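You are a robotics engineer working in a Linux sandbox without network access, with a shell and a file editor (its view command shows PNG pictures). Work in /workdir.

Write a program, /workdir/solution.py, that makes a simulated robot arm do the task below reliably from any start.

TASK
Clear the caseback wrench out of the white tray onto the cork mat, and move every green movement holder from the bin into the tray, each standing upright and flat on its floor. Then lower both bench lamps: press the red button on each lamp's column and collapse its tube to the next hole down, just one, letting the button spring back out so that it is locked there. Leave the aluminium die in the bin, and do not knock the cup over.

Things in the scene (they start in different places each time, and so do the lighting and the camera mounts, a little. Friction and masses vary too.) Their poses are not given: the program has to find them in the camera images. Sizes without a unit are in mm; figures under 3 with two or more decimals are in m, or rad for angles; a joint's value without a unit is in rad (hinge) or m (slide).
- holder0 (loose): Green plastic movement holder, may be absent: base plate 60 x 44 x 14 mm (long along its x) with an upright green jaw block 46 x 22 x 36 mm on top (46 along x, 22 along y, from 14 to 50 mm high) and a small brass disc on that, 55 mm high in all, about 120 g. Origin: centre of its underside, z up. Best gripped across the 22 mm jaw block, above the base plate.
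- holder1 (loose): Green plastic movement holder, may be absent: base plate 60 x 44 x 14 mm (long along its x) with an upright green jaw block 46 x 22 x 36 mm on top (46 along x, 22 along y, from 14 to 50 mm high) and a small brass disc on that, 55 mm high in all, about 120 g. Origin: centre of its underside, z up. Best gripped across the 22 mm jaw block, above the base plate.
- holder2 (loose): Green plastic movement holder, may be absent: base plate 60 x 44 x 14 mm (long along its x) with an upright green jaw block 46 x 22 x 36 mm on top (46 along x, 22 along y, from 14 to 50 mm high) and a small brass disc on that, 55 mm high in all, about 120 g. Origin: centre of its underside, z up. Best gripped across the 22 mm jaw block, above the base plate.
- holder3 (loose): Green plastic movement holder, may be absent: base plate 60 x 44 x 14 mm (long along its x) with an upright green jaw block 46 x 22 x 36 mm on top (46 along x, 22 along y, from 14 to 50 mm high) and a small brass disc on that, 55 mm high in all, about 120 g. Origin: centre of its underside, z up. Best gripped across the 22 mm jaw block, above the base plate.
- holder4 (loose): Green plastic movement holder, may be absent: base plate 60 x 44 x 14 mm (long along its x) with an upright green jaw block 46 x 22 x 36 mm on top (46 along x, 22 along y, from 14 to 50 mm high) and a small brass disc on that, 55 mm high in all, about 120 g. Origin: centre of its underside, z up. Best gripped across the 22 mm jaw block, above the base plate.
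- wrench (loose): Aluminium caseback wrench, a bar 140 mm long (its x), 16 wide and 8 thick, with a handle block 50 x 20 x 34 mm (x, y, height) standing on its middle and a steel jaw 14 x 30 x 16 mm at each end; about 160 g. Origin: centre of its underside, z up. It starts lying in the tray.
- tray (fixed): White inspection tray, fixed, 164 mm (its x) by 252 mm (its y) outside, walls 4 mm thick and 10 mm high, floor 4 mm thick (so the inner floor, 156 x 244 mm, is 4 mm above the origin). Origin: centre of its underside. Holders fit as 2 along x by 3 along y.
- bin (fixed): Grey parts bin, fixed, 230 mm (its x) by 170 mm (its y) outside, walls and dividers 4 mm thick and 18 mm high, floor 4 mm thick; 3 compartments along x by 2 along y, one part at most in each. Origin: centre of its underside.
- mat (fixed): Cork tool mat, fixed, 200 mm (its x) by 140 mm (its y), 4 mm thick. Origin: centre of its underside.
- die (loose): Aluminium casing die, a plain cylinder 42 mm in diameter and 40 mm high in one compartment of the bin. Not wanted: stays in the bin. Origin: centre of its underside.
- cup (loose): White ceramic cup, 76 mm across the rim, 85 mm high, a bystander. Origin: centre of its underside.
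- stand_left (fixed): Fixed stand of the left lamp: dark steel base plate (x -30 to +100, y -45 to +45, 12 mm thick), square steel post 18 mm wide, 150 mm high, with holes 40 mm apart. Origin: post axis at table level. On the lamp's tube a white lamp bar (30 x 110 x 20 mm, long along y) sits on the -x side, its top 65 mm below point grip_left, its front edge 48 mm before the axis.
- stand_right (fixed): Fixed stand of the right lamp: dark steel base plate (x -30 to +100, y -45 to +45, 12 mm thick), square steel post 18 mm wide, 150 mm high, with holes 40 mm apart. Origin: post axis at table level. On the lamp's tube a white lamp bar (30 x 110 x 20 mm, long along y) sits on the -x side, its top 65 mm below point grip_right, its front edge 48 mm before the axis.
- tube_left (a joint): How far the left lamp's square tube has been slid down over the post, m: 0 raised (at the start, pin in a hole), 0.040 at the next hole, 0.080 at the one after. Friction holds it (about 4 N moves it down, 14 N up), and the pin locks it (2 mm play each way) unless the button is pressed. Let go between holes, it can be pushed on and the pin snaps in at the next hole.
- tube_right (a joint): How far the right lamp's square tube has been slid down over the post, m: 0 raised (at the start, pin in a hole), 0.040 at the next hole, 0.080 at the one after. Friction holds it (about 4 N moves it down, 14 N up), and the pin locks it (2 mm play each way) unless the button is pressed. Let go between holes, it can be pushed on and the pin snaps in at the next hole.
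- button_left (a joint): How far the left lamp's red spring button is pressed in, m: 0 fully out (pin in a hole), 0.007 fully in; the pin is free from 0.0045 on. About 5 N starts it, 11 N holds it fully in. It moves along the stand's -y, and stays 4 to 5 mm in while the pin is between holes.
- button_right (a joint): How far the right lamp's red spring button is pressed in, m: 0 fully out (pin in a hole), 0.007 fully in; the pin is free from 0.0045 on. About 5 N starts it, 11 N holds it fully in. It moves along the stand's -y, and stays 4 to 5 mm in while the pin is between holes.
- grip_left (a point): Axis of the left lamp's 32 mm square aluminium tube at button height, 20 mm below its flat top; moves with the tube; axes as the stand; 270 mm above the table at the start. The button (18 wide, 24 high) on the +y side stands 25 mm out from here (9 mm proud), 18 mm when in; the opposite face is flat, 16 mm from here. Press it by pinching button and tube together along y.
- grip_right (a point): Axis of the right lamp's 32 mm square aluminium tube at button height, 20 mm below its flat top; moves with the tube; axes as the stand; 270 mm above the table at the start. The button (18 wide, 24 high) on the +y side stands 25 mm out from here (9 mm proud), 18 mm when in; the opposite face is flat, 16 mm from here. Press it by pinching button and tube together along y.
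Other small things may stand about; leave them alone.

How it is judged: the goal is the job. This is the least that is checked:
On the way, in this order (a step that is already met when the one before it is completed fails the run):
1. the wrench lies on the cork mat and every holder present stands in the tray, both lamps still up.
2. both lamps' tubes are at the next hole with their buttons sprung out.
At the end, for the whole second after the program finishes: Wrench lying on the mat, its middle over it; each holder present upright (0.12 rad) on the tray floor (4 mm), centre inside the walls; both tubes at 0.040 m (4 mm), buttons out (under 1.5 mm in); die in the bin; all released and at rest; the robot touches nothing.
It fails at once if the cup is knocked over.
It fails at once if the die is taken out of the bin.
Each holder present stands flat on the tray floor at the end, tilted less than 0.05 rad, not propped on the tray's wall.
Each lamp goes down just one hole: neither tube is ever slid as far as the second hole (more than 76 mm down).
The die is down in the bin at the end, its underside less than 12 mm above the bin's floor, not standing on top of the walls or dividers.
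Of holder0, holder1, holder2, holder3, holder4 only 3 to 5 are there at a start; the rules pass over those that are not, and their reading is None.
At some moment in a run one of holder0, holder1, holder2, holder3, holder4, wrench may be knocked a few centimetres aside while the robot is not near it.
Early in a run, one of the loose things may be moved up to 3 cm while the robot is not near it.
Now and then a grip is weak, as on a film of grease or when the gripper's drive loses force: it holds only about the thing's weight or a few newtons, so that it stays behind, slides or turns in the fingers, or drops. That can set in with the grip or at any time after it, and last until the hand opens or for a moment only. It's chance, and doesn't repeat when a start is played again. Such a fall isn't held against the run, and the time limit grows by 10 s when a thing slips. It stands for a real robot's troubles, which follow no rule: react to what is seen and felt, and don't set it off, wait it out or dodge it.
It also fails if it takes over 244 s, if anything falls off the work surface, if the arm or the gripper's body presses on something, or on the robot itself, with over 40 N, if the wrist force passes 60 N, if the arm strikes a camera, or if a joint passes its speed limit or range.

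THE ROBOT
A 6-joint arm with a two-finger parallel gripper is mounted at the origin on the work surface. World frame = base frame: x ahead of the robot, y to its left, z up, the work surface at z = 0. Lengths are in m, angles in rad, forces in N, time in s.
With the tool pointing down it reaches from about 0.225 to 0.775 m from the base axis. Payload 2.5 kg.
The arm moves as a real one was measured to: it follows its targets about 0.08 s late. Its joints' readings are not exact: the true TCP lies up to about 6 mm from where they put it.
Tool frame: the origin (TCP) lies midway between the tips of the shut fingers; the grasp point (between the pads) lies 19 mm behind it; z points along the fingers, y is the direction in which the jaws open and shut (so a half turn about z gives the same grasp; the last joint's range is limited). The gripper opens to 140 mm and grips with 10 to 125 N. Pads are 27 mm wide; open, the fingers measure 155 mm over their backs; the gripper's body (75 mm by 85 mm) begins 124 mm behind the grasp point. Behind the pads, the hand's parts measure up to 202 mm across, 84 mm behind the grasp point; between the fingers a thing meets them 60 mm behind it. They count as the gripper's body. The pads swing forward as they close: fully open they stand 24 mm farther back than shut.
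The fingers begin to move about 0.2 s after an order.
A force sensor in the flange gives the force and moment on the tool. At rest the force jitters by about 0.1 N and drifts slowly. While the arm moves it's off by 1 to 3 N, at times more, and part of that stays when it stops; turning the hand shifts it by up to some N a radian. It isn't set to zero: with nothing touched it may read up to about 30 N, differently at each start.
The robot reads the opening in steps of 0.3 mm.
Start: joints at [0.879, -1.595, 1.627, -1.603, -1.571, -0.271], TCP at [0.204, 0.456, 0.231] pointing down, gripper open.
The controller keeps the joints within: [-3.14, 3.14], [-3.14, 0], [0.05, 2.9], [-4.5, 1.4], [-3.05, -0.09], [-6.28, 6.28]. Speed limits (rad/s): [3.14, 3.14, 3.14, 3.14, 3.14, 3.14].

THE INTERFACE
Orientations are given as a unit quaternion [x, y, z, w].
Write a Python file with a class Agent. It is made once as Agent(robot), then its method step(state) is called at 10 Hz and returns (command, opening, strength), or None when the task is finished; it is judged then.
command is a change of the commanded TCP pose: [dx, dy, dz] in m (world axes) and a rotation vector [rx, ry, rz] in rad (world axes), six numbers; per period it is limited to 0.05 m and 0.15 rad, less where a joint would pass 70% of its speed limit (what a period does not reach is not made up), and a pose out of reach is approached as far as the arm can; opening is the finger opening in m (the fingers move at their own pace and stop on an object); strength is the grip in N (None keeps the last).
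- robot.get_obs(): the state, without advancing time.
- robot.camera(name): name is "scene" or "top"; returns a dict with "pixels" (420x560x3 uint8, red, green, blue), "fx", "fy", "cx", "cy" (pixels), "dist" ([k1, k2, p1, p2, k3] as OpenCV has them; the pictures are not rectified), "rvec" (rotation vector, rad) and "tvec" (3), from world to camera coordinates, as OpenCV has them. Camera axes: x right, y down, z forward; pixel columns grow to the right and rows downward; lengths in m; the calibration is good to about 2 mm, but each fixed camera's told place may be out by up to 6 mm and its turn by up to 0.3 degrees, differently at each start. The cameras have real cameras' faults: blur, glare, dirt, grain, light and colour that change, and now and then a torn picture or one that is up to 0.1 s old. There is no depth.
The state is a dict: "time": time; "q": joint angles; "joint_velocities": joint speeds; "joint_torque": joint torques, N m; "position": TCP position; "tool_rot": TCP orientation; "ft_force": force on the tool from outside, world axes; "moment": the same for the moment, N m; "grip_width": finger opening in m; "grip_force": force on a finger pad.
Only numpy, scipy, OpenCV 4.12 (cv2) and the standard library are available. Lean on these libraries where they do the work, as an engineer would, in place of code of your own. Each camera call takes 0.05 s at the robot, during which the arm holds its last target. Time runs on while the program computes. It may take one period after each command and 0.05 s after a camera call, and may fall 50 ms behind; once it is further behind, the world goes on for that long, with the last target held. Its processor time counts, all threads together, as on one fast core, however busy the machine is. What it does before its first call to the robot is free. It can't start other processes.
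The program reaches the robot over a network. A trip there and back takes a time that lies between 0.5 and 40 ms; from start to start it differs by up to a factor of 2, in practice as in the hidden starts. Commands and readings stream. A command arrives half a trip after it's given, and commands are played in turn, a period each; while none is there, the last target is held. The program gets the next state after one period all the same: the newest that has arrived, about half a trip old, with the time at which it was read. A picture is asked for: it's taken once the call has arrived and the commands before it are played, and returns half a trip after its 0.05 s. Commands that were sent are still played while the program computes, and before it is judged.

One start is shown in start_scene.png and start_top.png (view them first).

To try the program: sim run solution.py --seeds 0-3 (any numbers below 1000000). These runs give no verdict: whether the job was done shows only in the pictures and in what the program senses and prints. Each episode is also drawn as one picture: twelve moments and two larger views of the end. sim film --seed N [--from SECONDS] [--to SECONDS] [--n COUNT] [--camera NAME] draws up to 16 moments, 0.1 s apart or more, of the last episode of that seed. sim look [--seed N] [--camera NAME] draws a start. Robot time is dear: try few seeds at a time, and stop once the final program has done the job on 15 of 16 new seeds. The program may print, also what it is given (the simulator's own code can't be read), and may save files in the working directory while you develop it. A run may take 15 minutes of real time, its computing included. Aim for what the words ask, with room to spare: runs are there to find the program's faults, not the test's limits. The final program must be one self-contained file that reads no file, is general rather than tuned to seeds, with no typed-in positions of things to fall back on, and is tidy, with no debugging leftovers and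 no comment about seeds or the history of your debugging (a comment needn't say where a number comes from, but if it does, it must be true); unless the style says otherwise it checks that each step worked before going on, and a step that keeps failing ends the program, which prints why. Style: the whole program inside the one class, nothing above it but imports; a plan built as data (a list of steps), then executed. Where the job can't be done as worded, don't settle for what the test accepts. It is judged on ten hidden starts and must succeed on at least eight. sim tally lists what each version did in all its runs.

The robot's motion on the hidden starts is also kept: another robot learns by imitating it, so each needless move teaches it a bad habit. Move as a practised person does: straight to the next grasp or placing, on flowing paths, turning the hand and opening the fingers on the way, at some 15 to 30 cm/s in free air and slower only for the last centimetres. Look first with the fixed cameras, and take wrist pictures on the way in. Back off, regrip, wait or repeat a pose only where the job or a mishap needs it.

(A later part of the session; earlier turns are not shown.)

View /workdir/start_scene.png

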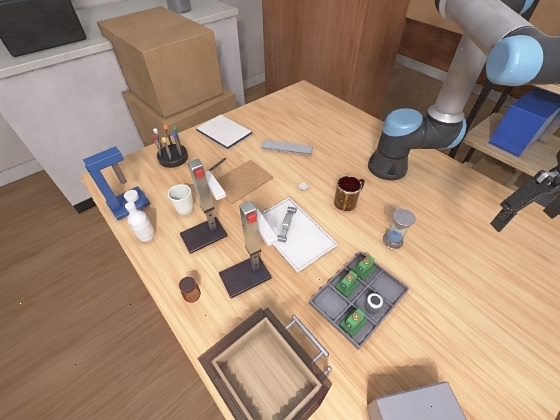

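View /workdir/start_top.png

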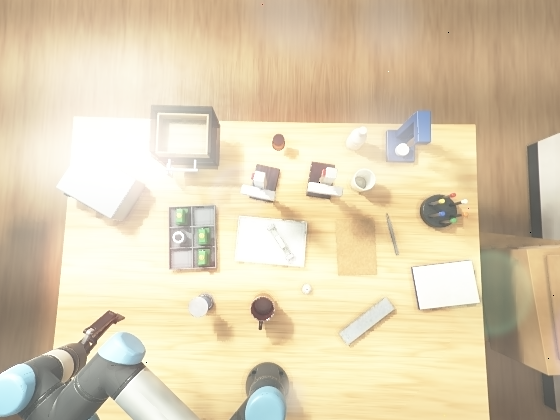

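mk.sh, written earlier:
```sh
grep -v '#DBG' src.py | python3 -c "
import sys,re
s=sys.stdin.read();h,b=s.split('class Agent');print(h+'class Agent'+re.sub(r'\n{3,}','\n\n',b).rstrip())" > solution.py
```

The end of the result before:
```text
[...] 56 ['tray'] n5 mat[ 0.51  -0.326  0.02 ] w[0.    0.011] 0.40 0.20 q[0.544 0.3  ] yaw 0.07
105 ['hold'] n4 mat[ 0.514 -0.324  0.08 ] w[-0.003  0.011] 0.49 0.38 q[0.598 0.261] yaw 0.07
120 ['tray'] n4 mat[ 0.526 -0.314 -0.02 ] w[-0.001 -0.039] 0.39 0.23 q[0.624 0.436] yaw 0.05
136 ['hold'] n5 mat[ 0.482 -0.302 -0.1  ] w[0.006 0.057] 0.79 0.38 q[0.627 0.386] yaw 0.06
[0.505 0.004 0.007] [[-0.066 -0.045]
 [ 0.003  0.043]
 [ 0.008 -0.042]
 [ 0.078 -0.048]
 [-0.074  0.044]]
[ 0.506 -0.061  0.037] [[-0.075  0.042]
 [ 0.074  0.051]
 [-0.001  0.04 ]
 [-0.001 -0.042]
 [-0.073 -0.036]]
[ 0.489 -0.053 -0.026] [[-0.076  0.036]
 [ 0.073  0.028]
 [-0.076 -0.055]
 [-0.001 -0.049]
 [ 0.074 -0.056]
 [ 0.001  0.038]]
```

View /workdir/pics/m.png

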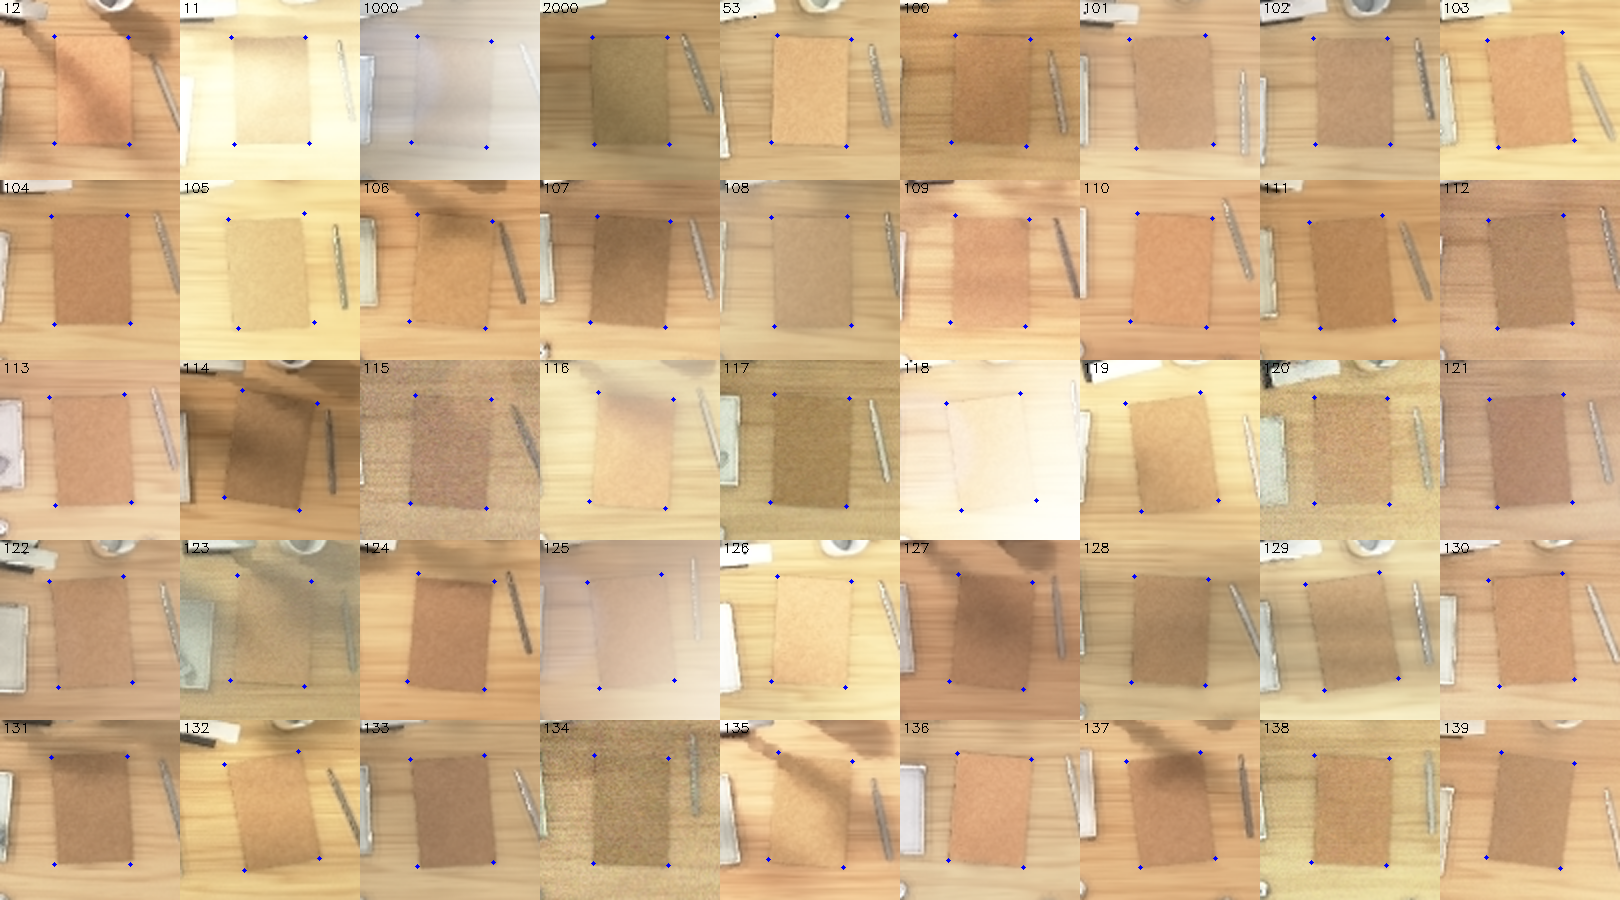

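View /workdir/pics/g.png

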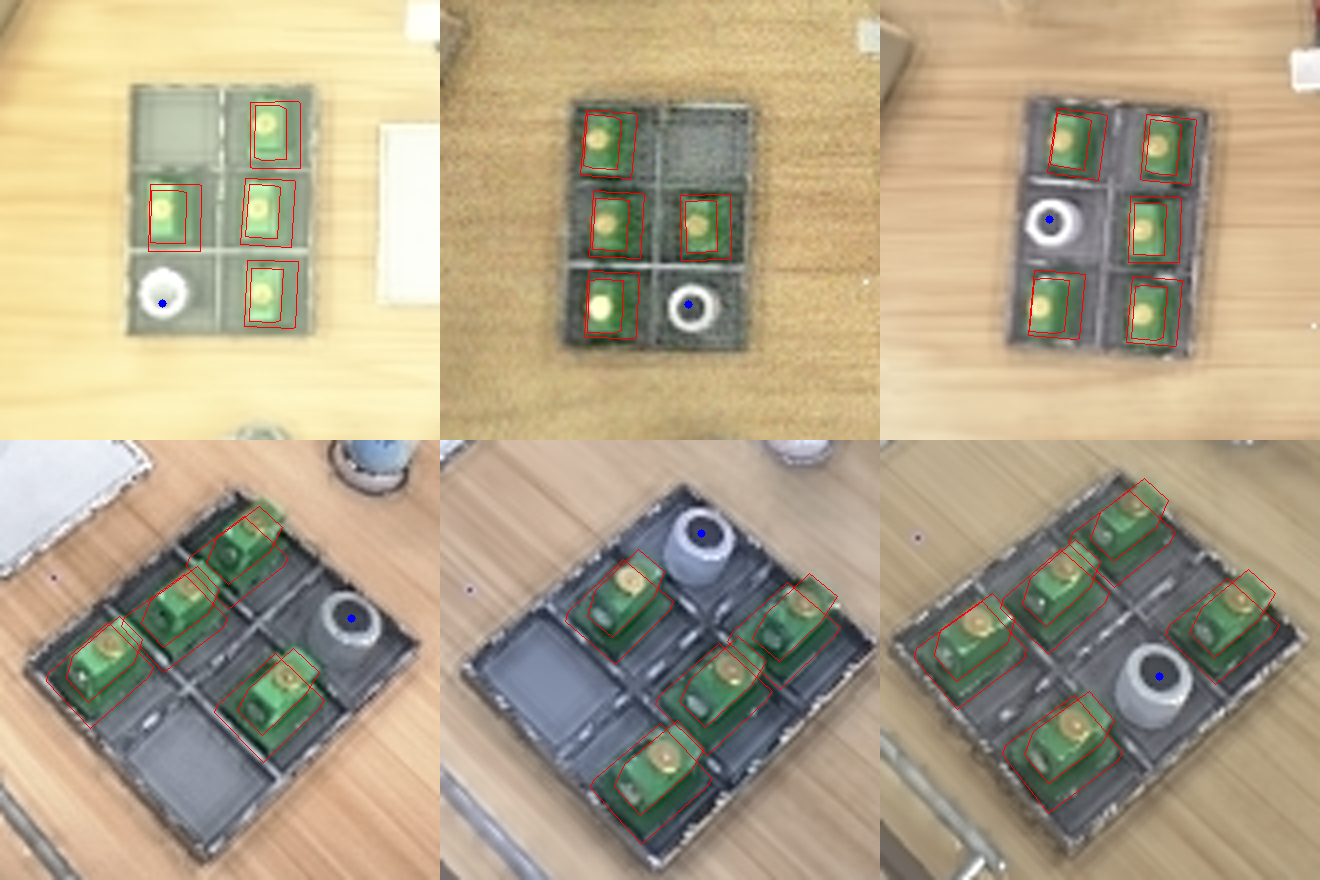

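```bash
cd /workdir && sh mk.sh; awk 'length>120' solution.py; grep -n 'self.log(\|DBG\|seed\|dbg\|found_all' solution.py; md5sum solution.py; sim run solution.py --seeds 105; sim run solution.py --seeds 2000; ls -t pics | head -4
```

```text
11c362e46a2364a5ccc55535d8d1639c  solution.py
seed 105: ran (47.51 s, 0.94 s of it while the program computed)
  peaks (forces smoothed over 0.04 s; joint_speed as a share of its limit): {'wrist_N': 21.06, 'joint_speed': 0.34}
  printed:
    26.2 s: the grip weakened; setting down slowly
    26.6 s: holder dropped
    Done: wrench on the mat, 4 holders in the tray, both lamps locked one hole down.
seed 105 drawn, picture: /workdir/pics/film_168_105.png
1 run
seed 2000: ran (37.71 s, 0.72 s of it while the program computed)
  peaks (forces smoothed over 0.04 s; joint_speed as a share of its limit): {'wrist_N': 11.55, 'joint_speed': 0.35}
  printed:
    Done: wrench on the mat, 3 holders in the tray, both lamps locked one hole down.
seed 2000 drawn, picture: /workdir/pics/film_169_2000.png
1 run
film_169_2000.png
film_168_105.png
g.png
m.png
```

```bash
cd /workdir && sim run solution.py --seeds 3000-3007 | grep -v drawn; sim run solution.py --seeds 3008-3015 | grep -v drawn
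cat > mont.py <<'E'
import cv2,glob,numpy as np
def t(s):
    im=cv2.imread(sorted(glob.glob(f'pics/film_*_{s}.png'),key=lambda p:int(p.split('_')[1]))[-1])
    x=cv2.resize(np.vstack([im[815:965,180:435],im[815:1050,790:1045]]),None,fx=2,fy=2,interpolation=cv2.INTER_CUBIC);cv2.putText(x,str(s),(4,20),0,.7,(255,0,0),2);return x
S=[105,2000,*range(3000,3016)]
for k in range(3):
    o=[t(s) for s in S[6*k:6*k+6]];cv2.imwrite(f'pics/e{k}.png',np.vstack([np.hstack(o[:3]),np.hstack(o[3:])]))
E
python3 mont.py
```

View /workdir/pics/e0.png

View /workdir/pics/e1.png

View /workdir/pics/e2.png

```text
seed 3000: ran (38.28 s, 1.14 s of it while the program computed)
  peaks (forces smoothed over 0.04 s; joint_speed as a share of its limit): {'wrist_N': 39.48, 'joint_speed': 0.33}
  printed:
    11.4 s: the grip weakened; setting down slowly
    Done: wrench on the mat, 3 holders in the tray, both lamps locked one hole down.
seed 3001: ran (38.14 s, 1.06 s of it while the program computed)
  peaks (forces smoothed over 0.04 s; joint_speed as a share of its limit): {'wrist_N': 27.94, 'joint_speed': 0.33}
  printed:
    Done: wrench on the mat, 3 holders in the tray, both lamps locked one hole down.
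seed 3002: ran (54.72 s, 1.35 s of it while the program computed)
  peaks (forces smoothed over 0.04 s; joint_speed as a share of its limit): {'wrist_N': 16.82, 'joint_speed': 0.35}
  printed:
    16.9 s: the grip weakened; setting down slowly
    17.6 s: holder touched
    Done: wrench on the mat, 5 holders in the tray, both lamps locked one hole down.
seed 3003: ran (37.4 s, 1.2 s of it while the program computed)
  peaks (forces smoothed over 0.04 s; joint_speed as a share of its limit): {'wrist_N': 25.57, 'joint_speed': 0.35}
  printed:
    Done: wrench on the mat, 3 holders in the tray, both lamps locked one hole down.
seed 3004: ran (52.4 s, 0.62 s of it while the program computed)
  peaks (forces smoothed over 0.04 s; joint_speed as a share of its limit): {'wrist_N': 10.11, 'joint_speed': 0.35}
  printed:
    43.7 s: something is out of place
    Done: wrench on the mat, 5 holders in the tray, both lamps locked one hole down.
seed 3005: ran (37.18 s, 0.72 s of it while the program computed)
  peaks (forces smoothed over 0.04 s; joint_speed as a share of its limit): {'wrist_N': 8.86, 'joint_speed': 0.34}
  printed:
    Done: wrench on the mat, 3 holders in the tray, both lamps locked one hole down.
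seed 3006: ran (49.26 s, 0.83 s of it while the program computed)
  peaks (forces smoothed over 0.04 s; joint_speed as a share of its limit): {'wrist_N': 28.3, 'joint_speed': 0.35}
  printed:
    Done: wrench on the mat, 5 holders in the tray, both lamps locked one hole down.
seed 3007: ran (37.82 s, 0.79 s of it while the program computed)
  peaks (forces smoothed over 0.04 s; joint_speed as a share of its limit): {'wrist_N': 11.36, 'joint_speed': 0.33}
  printed:
    Done: wrench on the mat, 3 holders in the tray, both lamps locked one hole down.
8 run
seed 3008: ran (42.65 s, 0.93 s of it while the program computed)
  peaks (forces smoothed over 0.04 s; joint_speed as a share of its limit): {'wrist_N': 21.94, 'joint_speed': 0.36}
  printed:
    4.9 s: the grip weakened; setting down slowly
    Done: wrench on the mat, 4 holders in the tray, both lamps locked one hole down.
seed 3009: ran (55.89 s, 1.23 s of it while the program computed)
  peaks (forces smoothed over 0.04 s; joint_speed as a share of its limit): {'wrist_N': 14.57, 'joint_speed': 0.34}
  printed:
    47.4 s: something is out of place
    Done: wrench on the mat, 5 holders in the tray, both lamps locked one hole down.
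seed 3010: ran (43.33 s, 0.76 s of it while the program computed)
  peaks (forces smoothed over 0.04 s; joint_speed as a share of its limit): {'wrist_N': 14.31, 'joint_speed': 0.38}
  printed:
    26.0 s: something is out of place
    Done: wrench on the mat, 3 holders in the tray, both lamps locked one hole down.
seed 3011: ran (36.75 s, 0.76 s of it while the program computed)
  peaks (forces smoothed over 0.04 s; joint_speed as a share of its limit): {'wrist_N': 14.87, 'joint_speed': 0.33}
  printed:
    Done: wrench on the mat, 3 holders in the tray, both lamps locked one hole down.
seed 3012: ran (42.16 s, 0.72 s of it while the program computed)
  peaks (forces smoothed over 0.04 s; joint_speed as a share of its limit): {'wrist_N': 12.44, 'joint_speed': 0.35}
  printed:
    Done: wrench on the mat, 4 holders in the tray, both lamps locked one hole down.
seed 3013: ran (47.43 s, 1.02 s of it while the program computed)
  peaks (forces smoothed over 0.04 s; joint_speed as a share of its limit): {'wrist_N': 11.98, 'joint_speed': 0.35}
  printed:
    Done: wrench on the mat, 5 holders in the tray, both lamps locked one hole down.
seed 3014: ran (42.35 s, 0.88 s of it while the program computed)
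  peaks (forces smoothed over 0.04 s; joint_speed as a share of its limit): {'wrist_N': 10.07, 'joint_speed': 0.36}
  printed:
    Done: wrench on the mat, 4 holders in the tray, both lamps locked one hole down.
seed 3015: ran (37.69 s, 0.62 s of it while the program computed)
  peaks (forces smoothed over 0.04 s; joint_speed as a share of its limit): {'wrist_N': 10.24, 'joint_speed': 0.34}
  printed:
    Done: wrench on the mat, 3 holders in the tray, both lamps locked one hole down.
8 run
```

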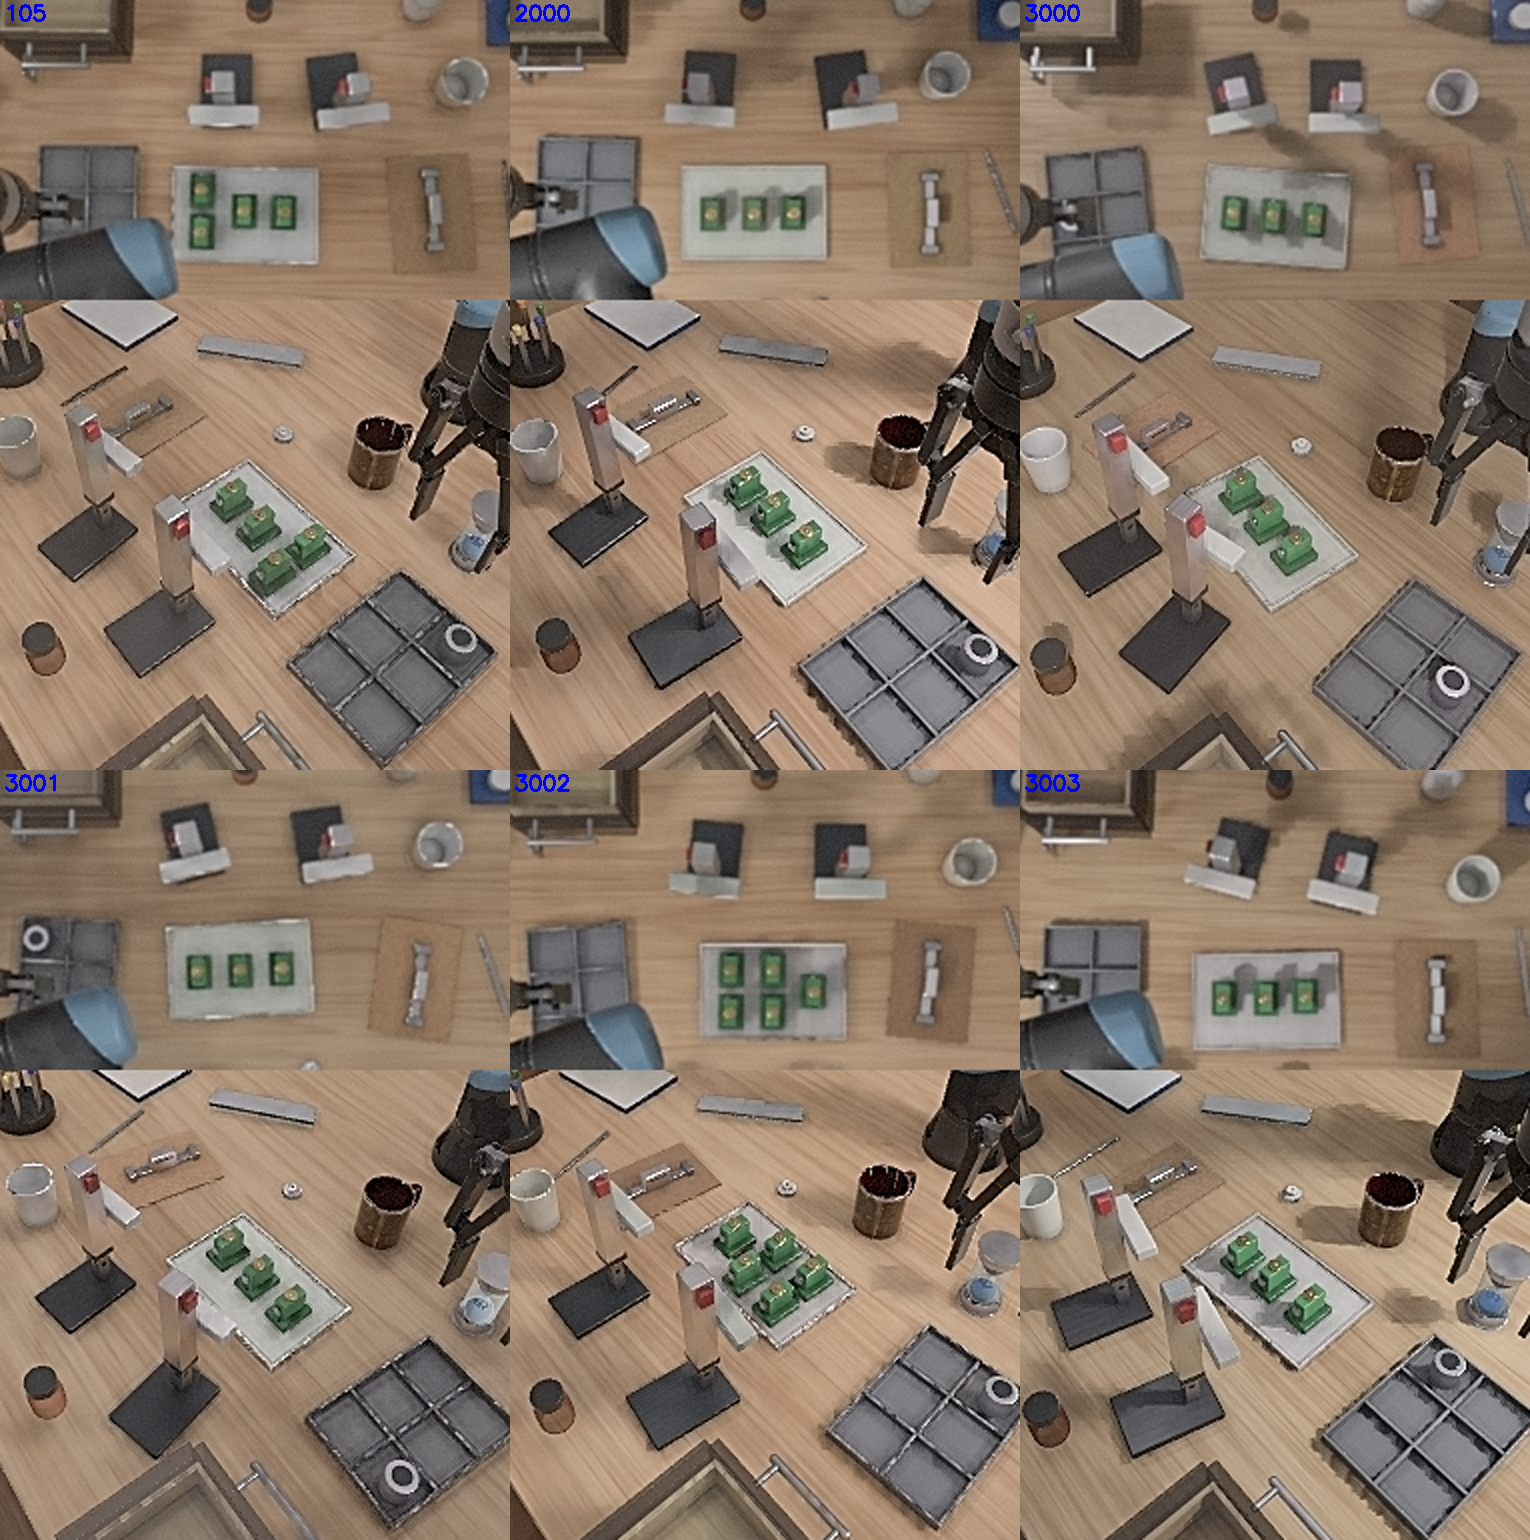

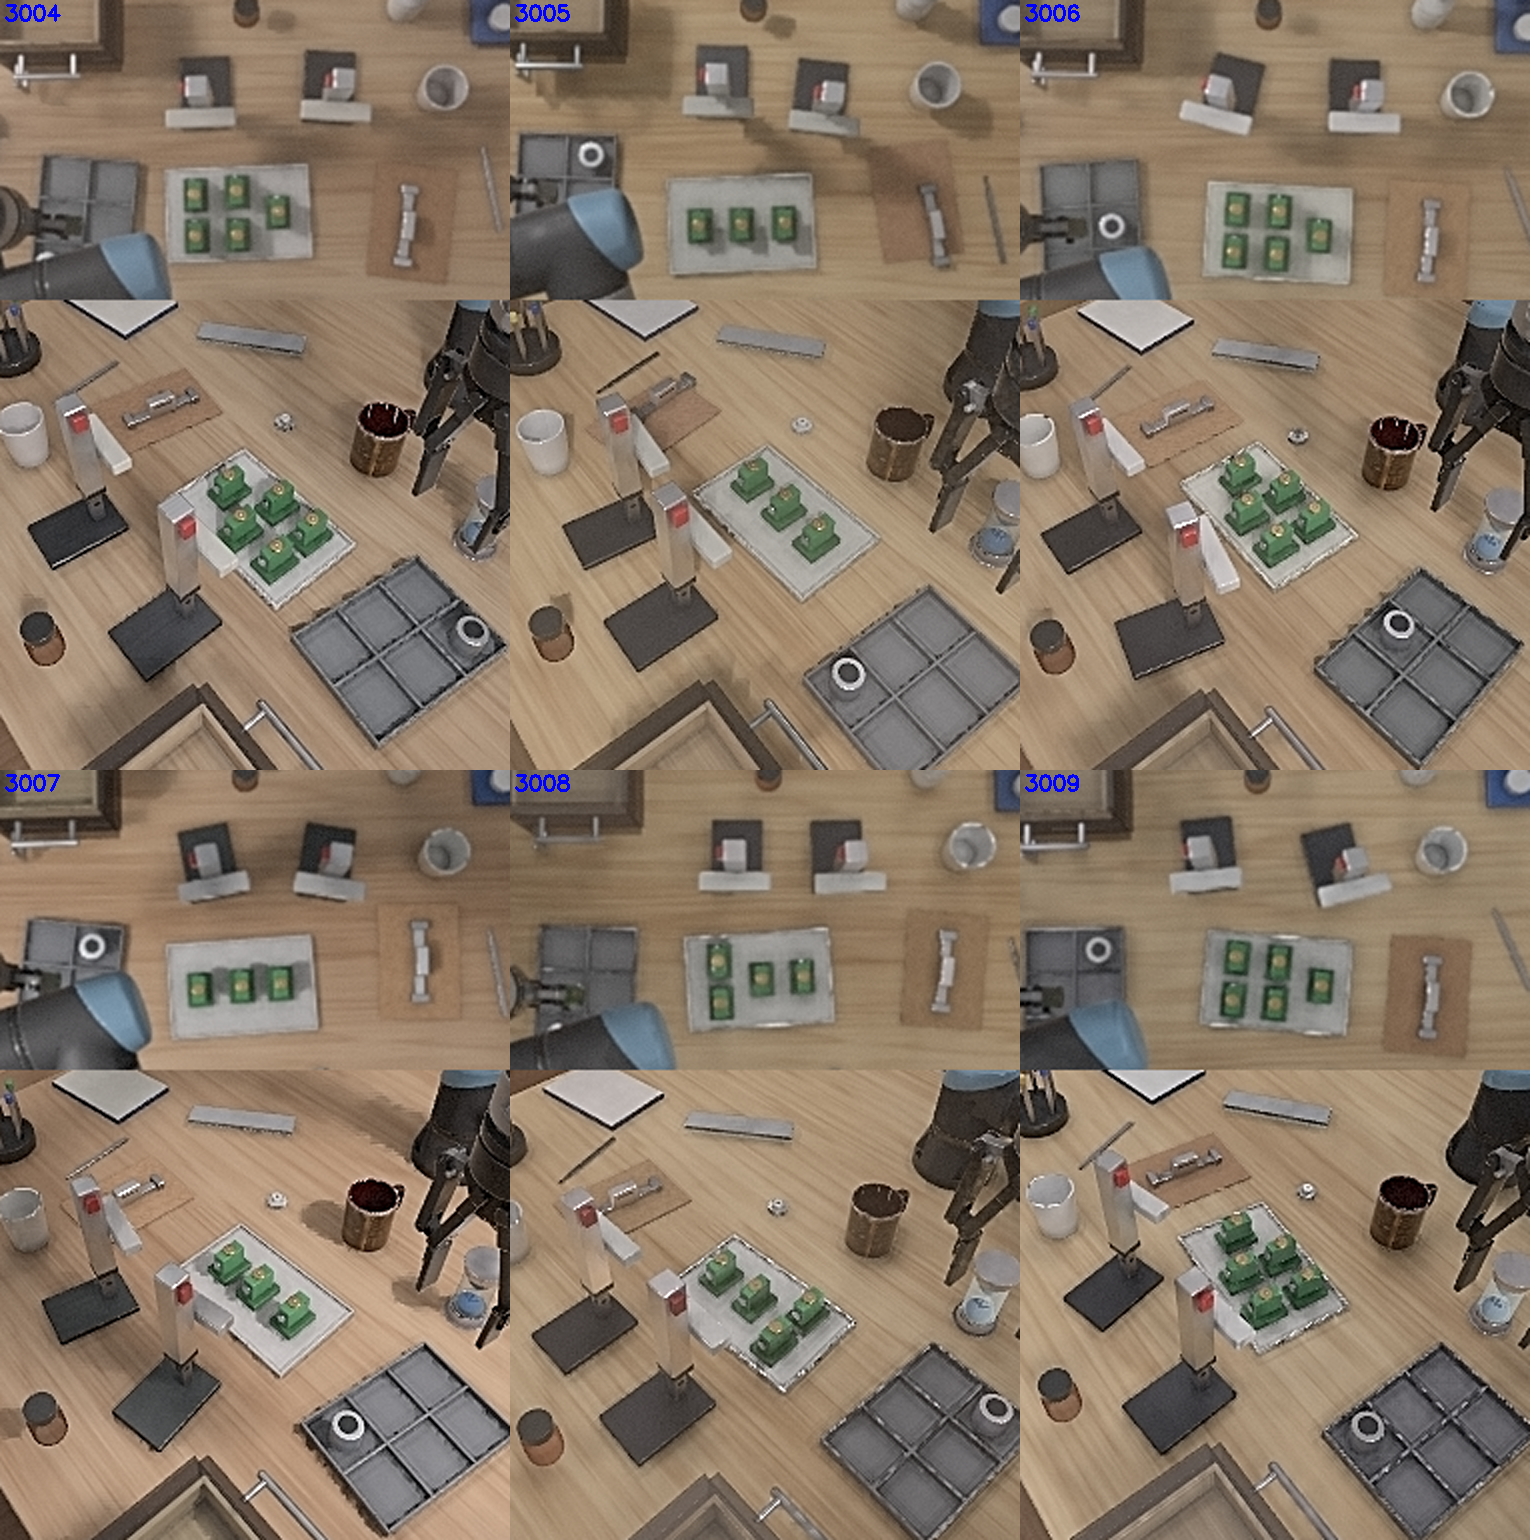

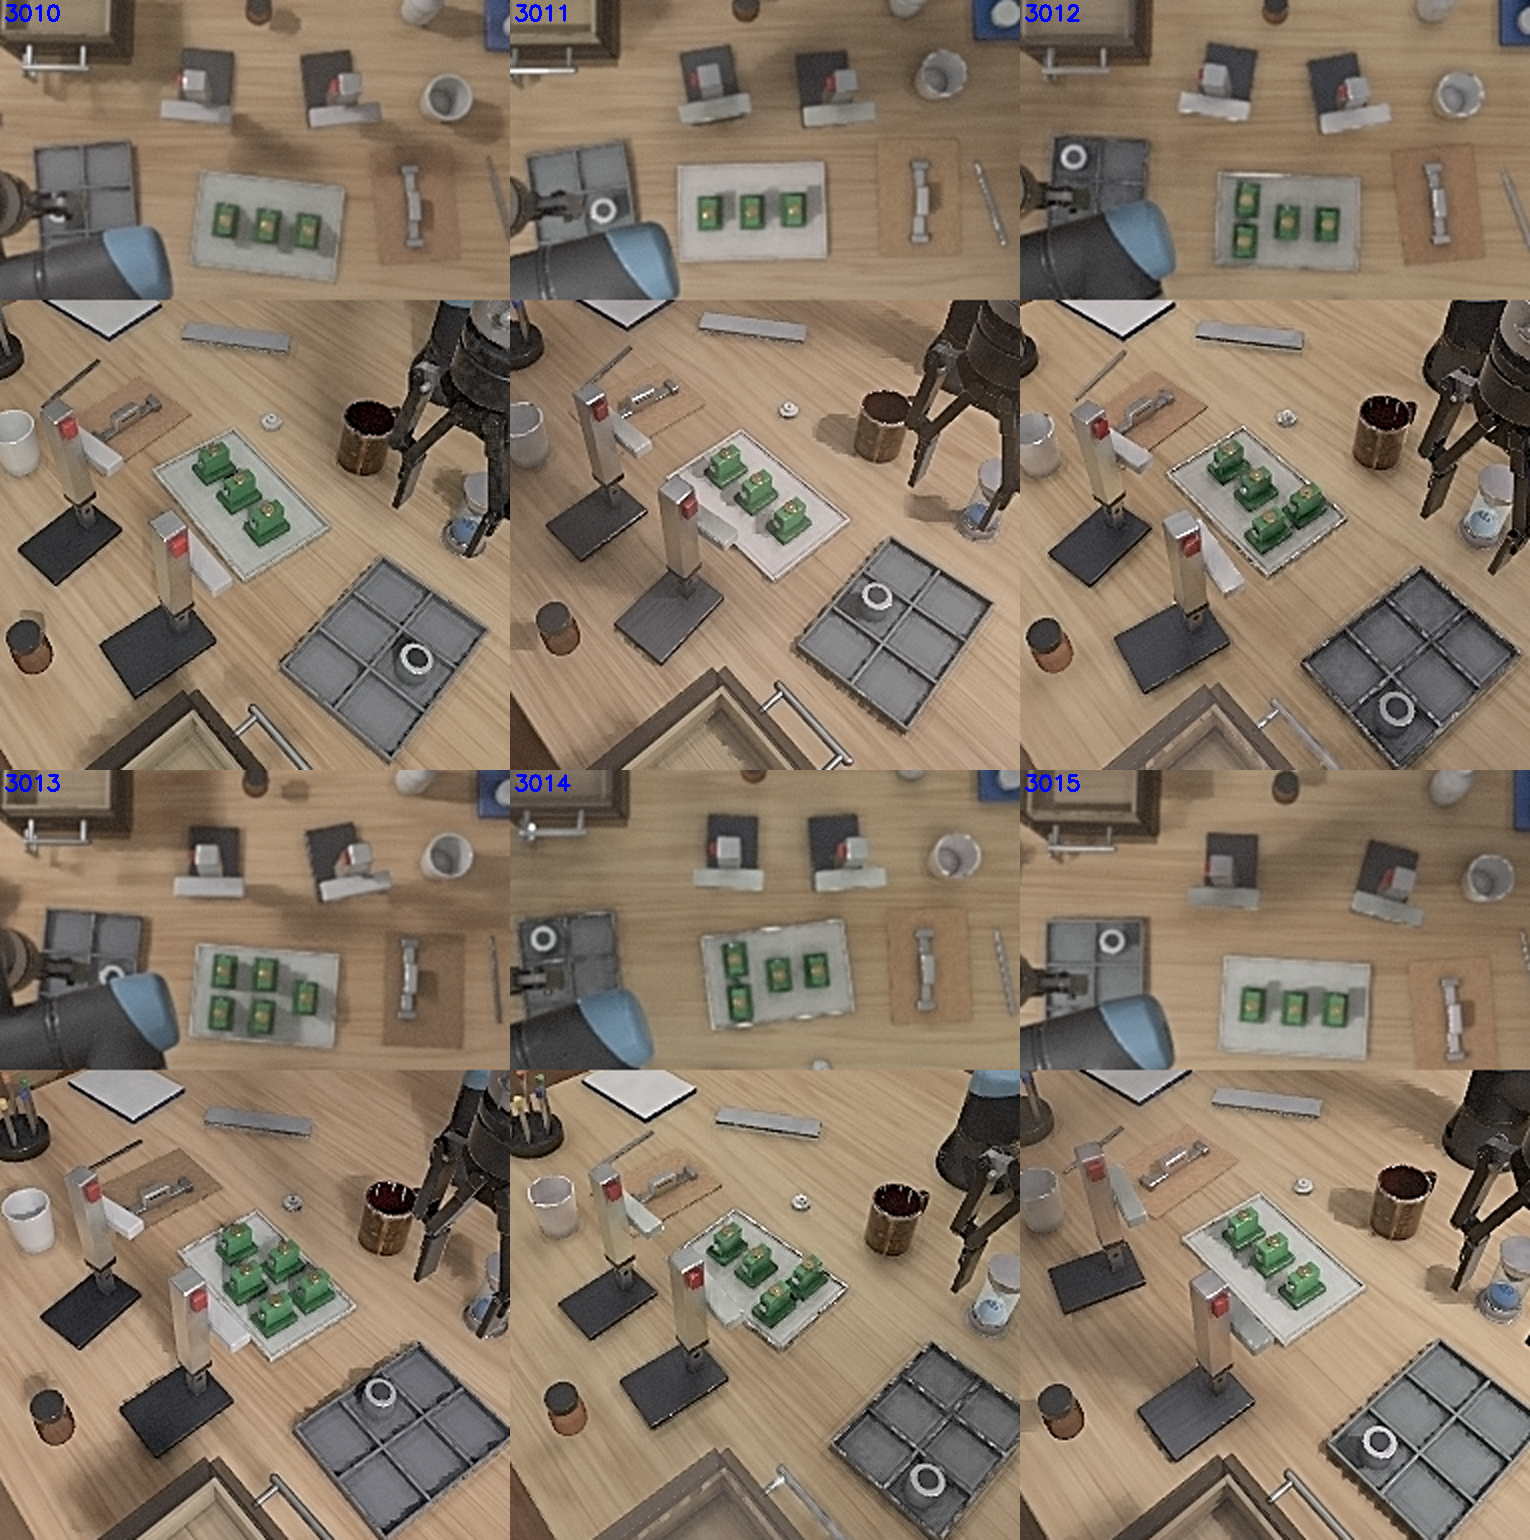

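```bash
cd /workdir && sim film --seed 3014 --from 26 --to 43 --n 4 --camera scene; sim film --seed 3014 --from 26 --to 43 --n 4 --camera top; sim film --seed 3004 --from 34 --to 48 --n 6 --camera scene; sim film --seed 3009 --from 36 --to 51 --n 6 --camera scene; sim film --seed 3010 --from 18 --to 30 --n 6 --camera scene; sim tally | tail -8; python3 -c "
import cv2,glob,os
for p in sorted(glob.glob('pics/*.png'),key=os.path.getmtime)[-5:]: print(p,cv2.imread(p).shape)"
```

```text
picture: /workdir/pics/part_4_3014.png
picture: /workdir/pics/part_5_3014.png
picture: /workdir/pics/part_6_3004.png
picture: /workdir/pics/part_7_3009.png
picture: /workdir/pics/part_8_3010.png
version 13, dev.py: 6 runs, on seeds 12-17; peak wrist force 23 N, highest fall 5 mm
version 14, solution.py: 8 runs, on seeds 1000-1007; peak wrist force 64 N, highest fall 5 mm
version 15, dev.py: 1 runs, on seeds 1000; peak wrist force 35 N, highest fall 3 mm
version 16, dev.py: 1 runs, on seeds 1007; peak wrist force 32 N, highest fall 0 mm
version 17, grab.py: 89 runs, on seeds 24-71,100-139,2000; peak wrist force 0 N, highest fall 0 mm
version 18, dev.py: 6 runs, on seeds 21,29,53,56,1000,1007; peak wrist force 29 N, highest fall 2 mm
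version 19, solution.py: 16 runs, on seeds 2000-2015; peak wrist force 25 N, highest fall 2 mm
version 20, solution.py as it stands: 18 runs, on seeds 105,2000,3000-3015; peak wrist force 40 N, highest fall 2 mm
pics/part_4_3014.png (900, 1200, 3)
pics/part_5_3014.png (900, 1200, 3)
pics/part_6_3004.png (600, 1200, 3)
pics/part_7_3009.png (600, 1200, 3)
pics/part_8_3010.png (600, 1200, 3)
```

```bash
cd /workdir && python3 - <<'E'
import cv2,numpy as np
def tiles(p,r,c,box,w):
    im=cv2.imread(p);H,W=im.shape[0]//r,im.shape[1]//c
    return np.hstack([cv2.resize(im[i*H+int(box[0]*H):i*H+int(box[1]*H),j*W+int(box[2]*W):j*W+int(box[3]*W)],(w,w),interpolation=cv2.INTER_CUBIC) for i in range(r) for j in range(c)])
o=[tiles('pics/part_4_3014.png',2,2,(.43,.7,.44,.645),405),tiles('pics/part_5_3014.png',2,2,(.43,.7,.39,.595),405)]
o+=[tiles(f'pics/part_{n}.png',2,3,(.33,.72,.36,.65),270) for n in('6_3004','7_3009','8_3010')]
cv2.imwrite('pics/g.png',np.vstack(o))
E
```

View /workdir/pics/g.png

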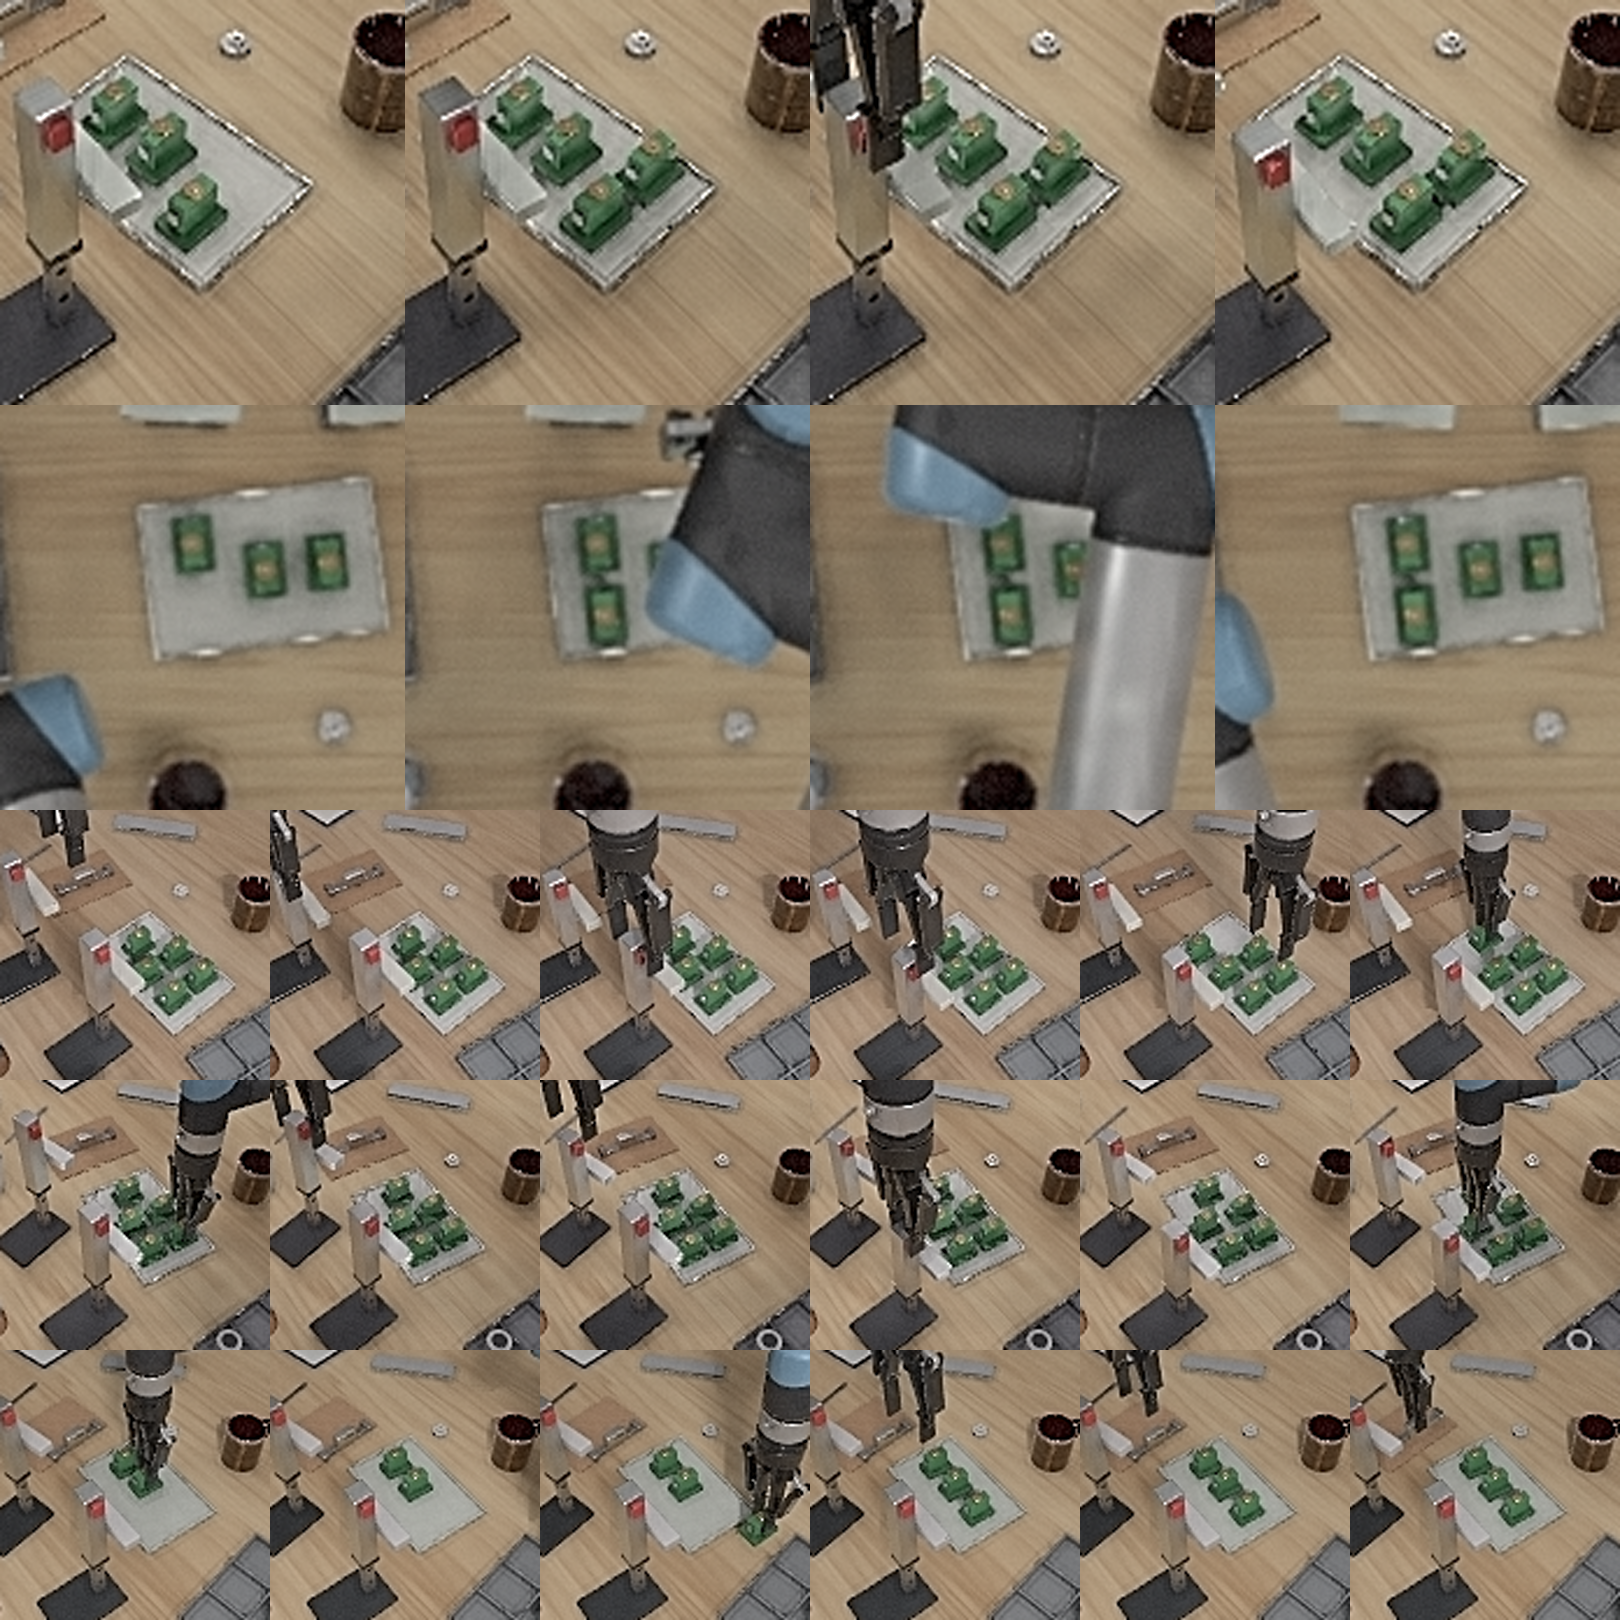

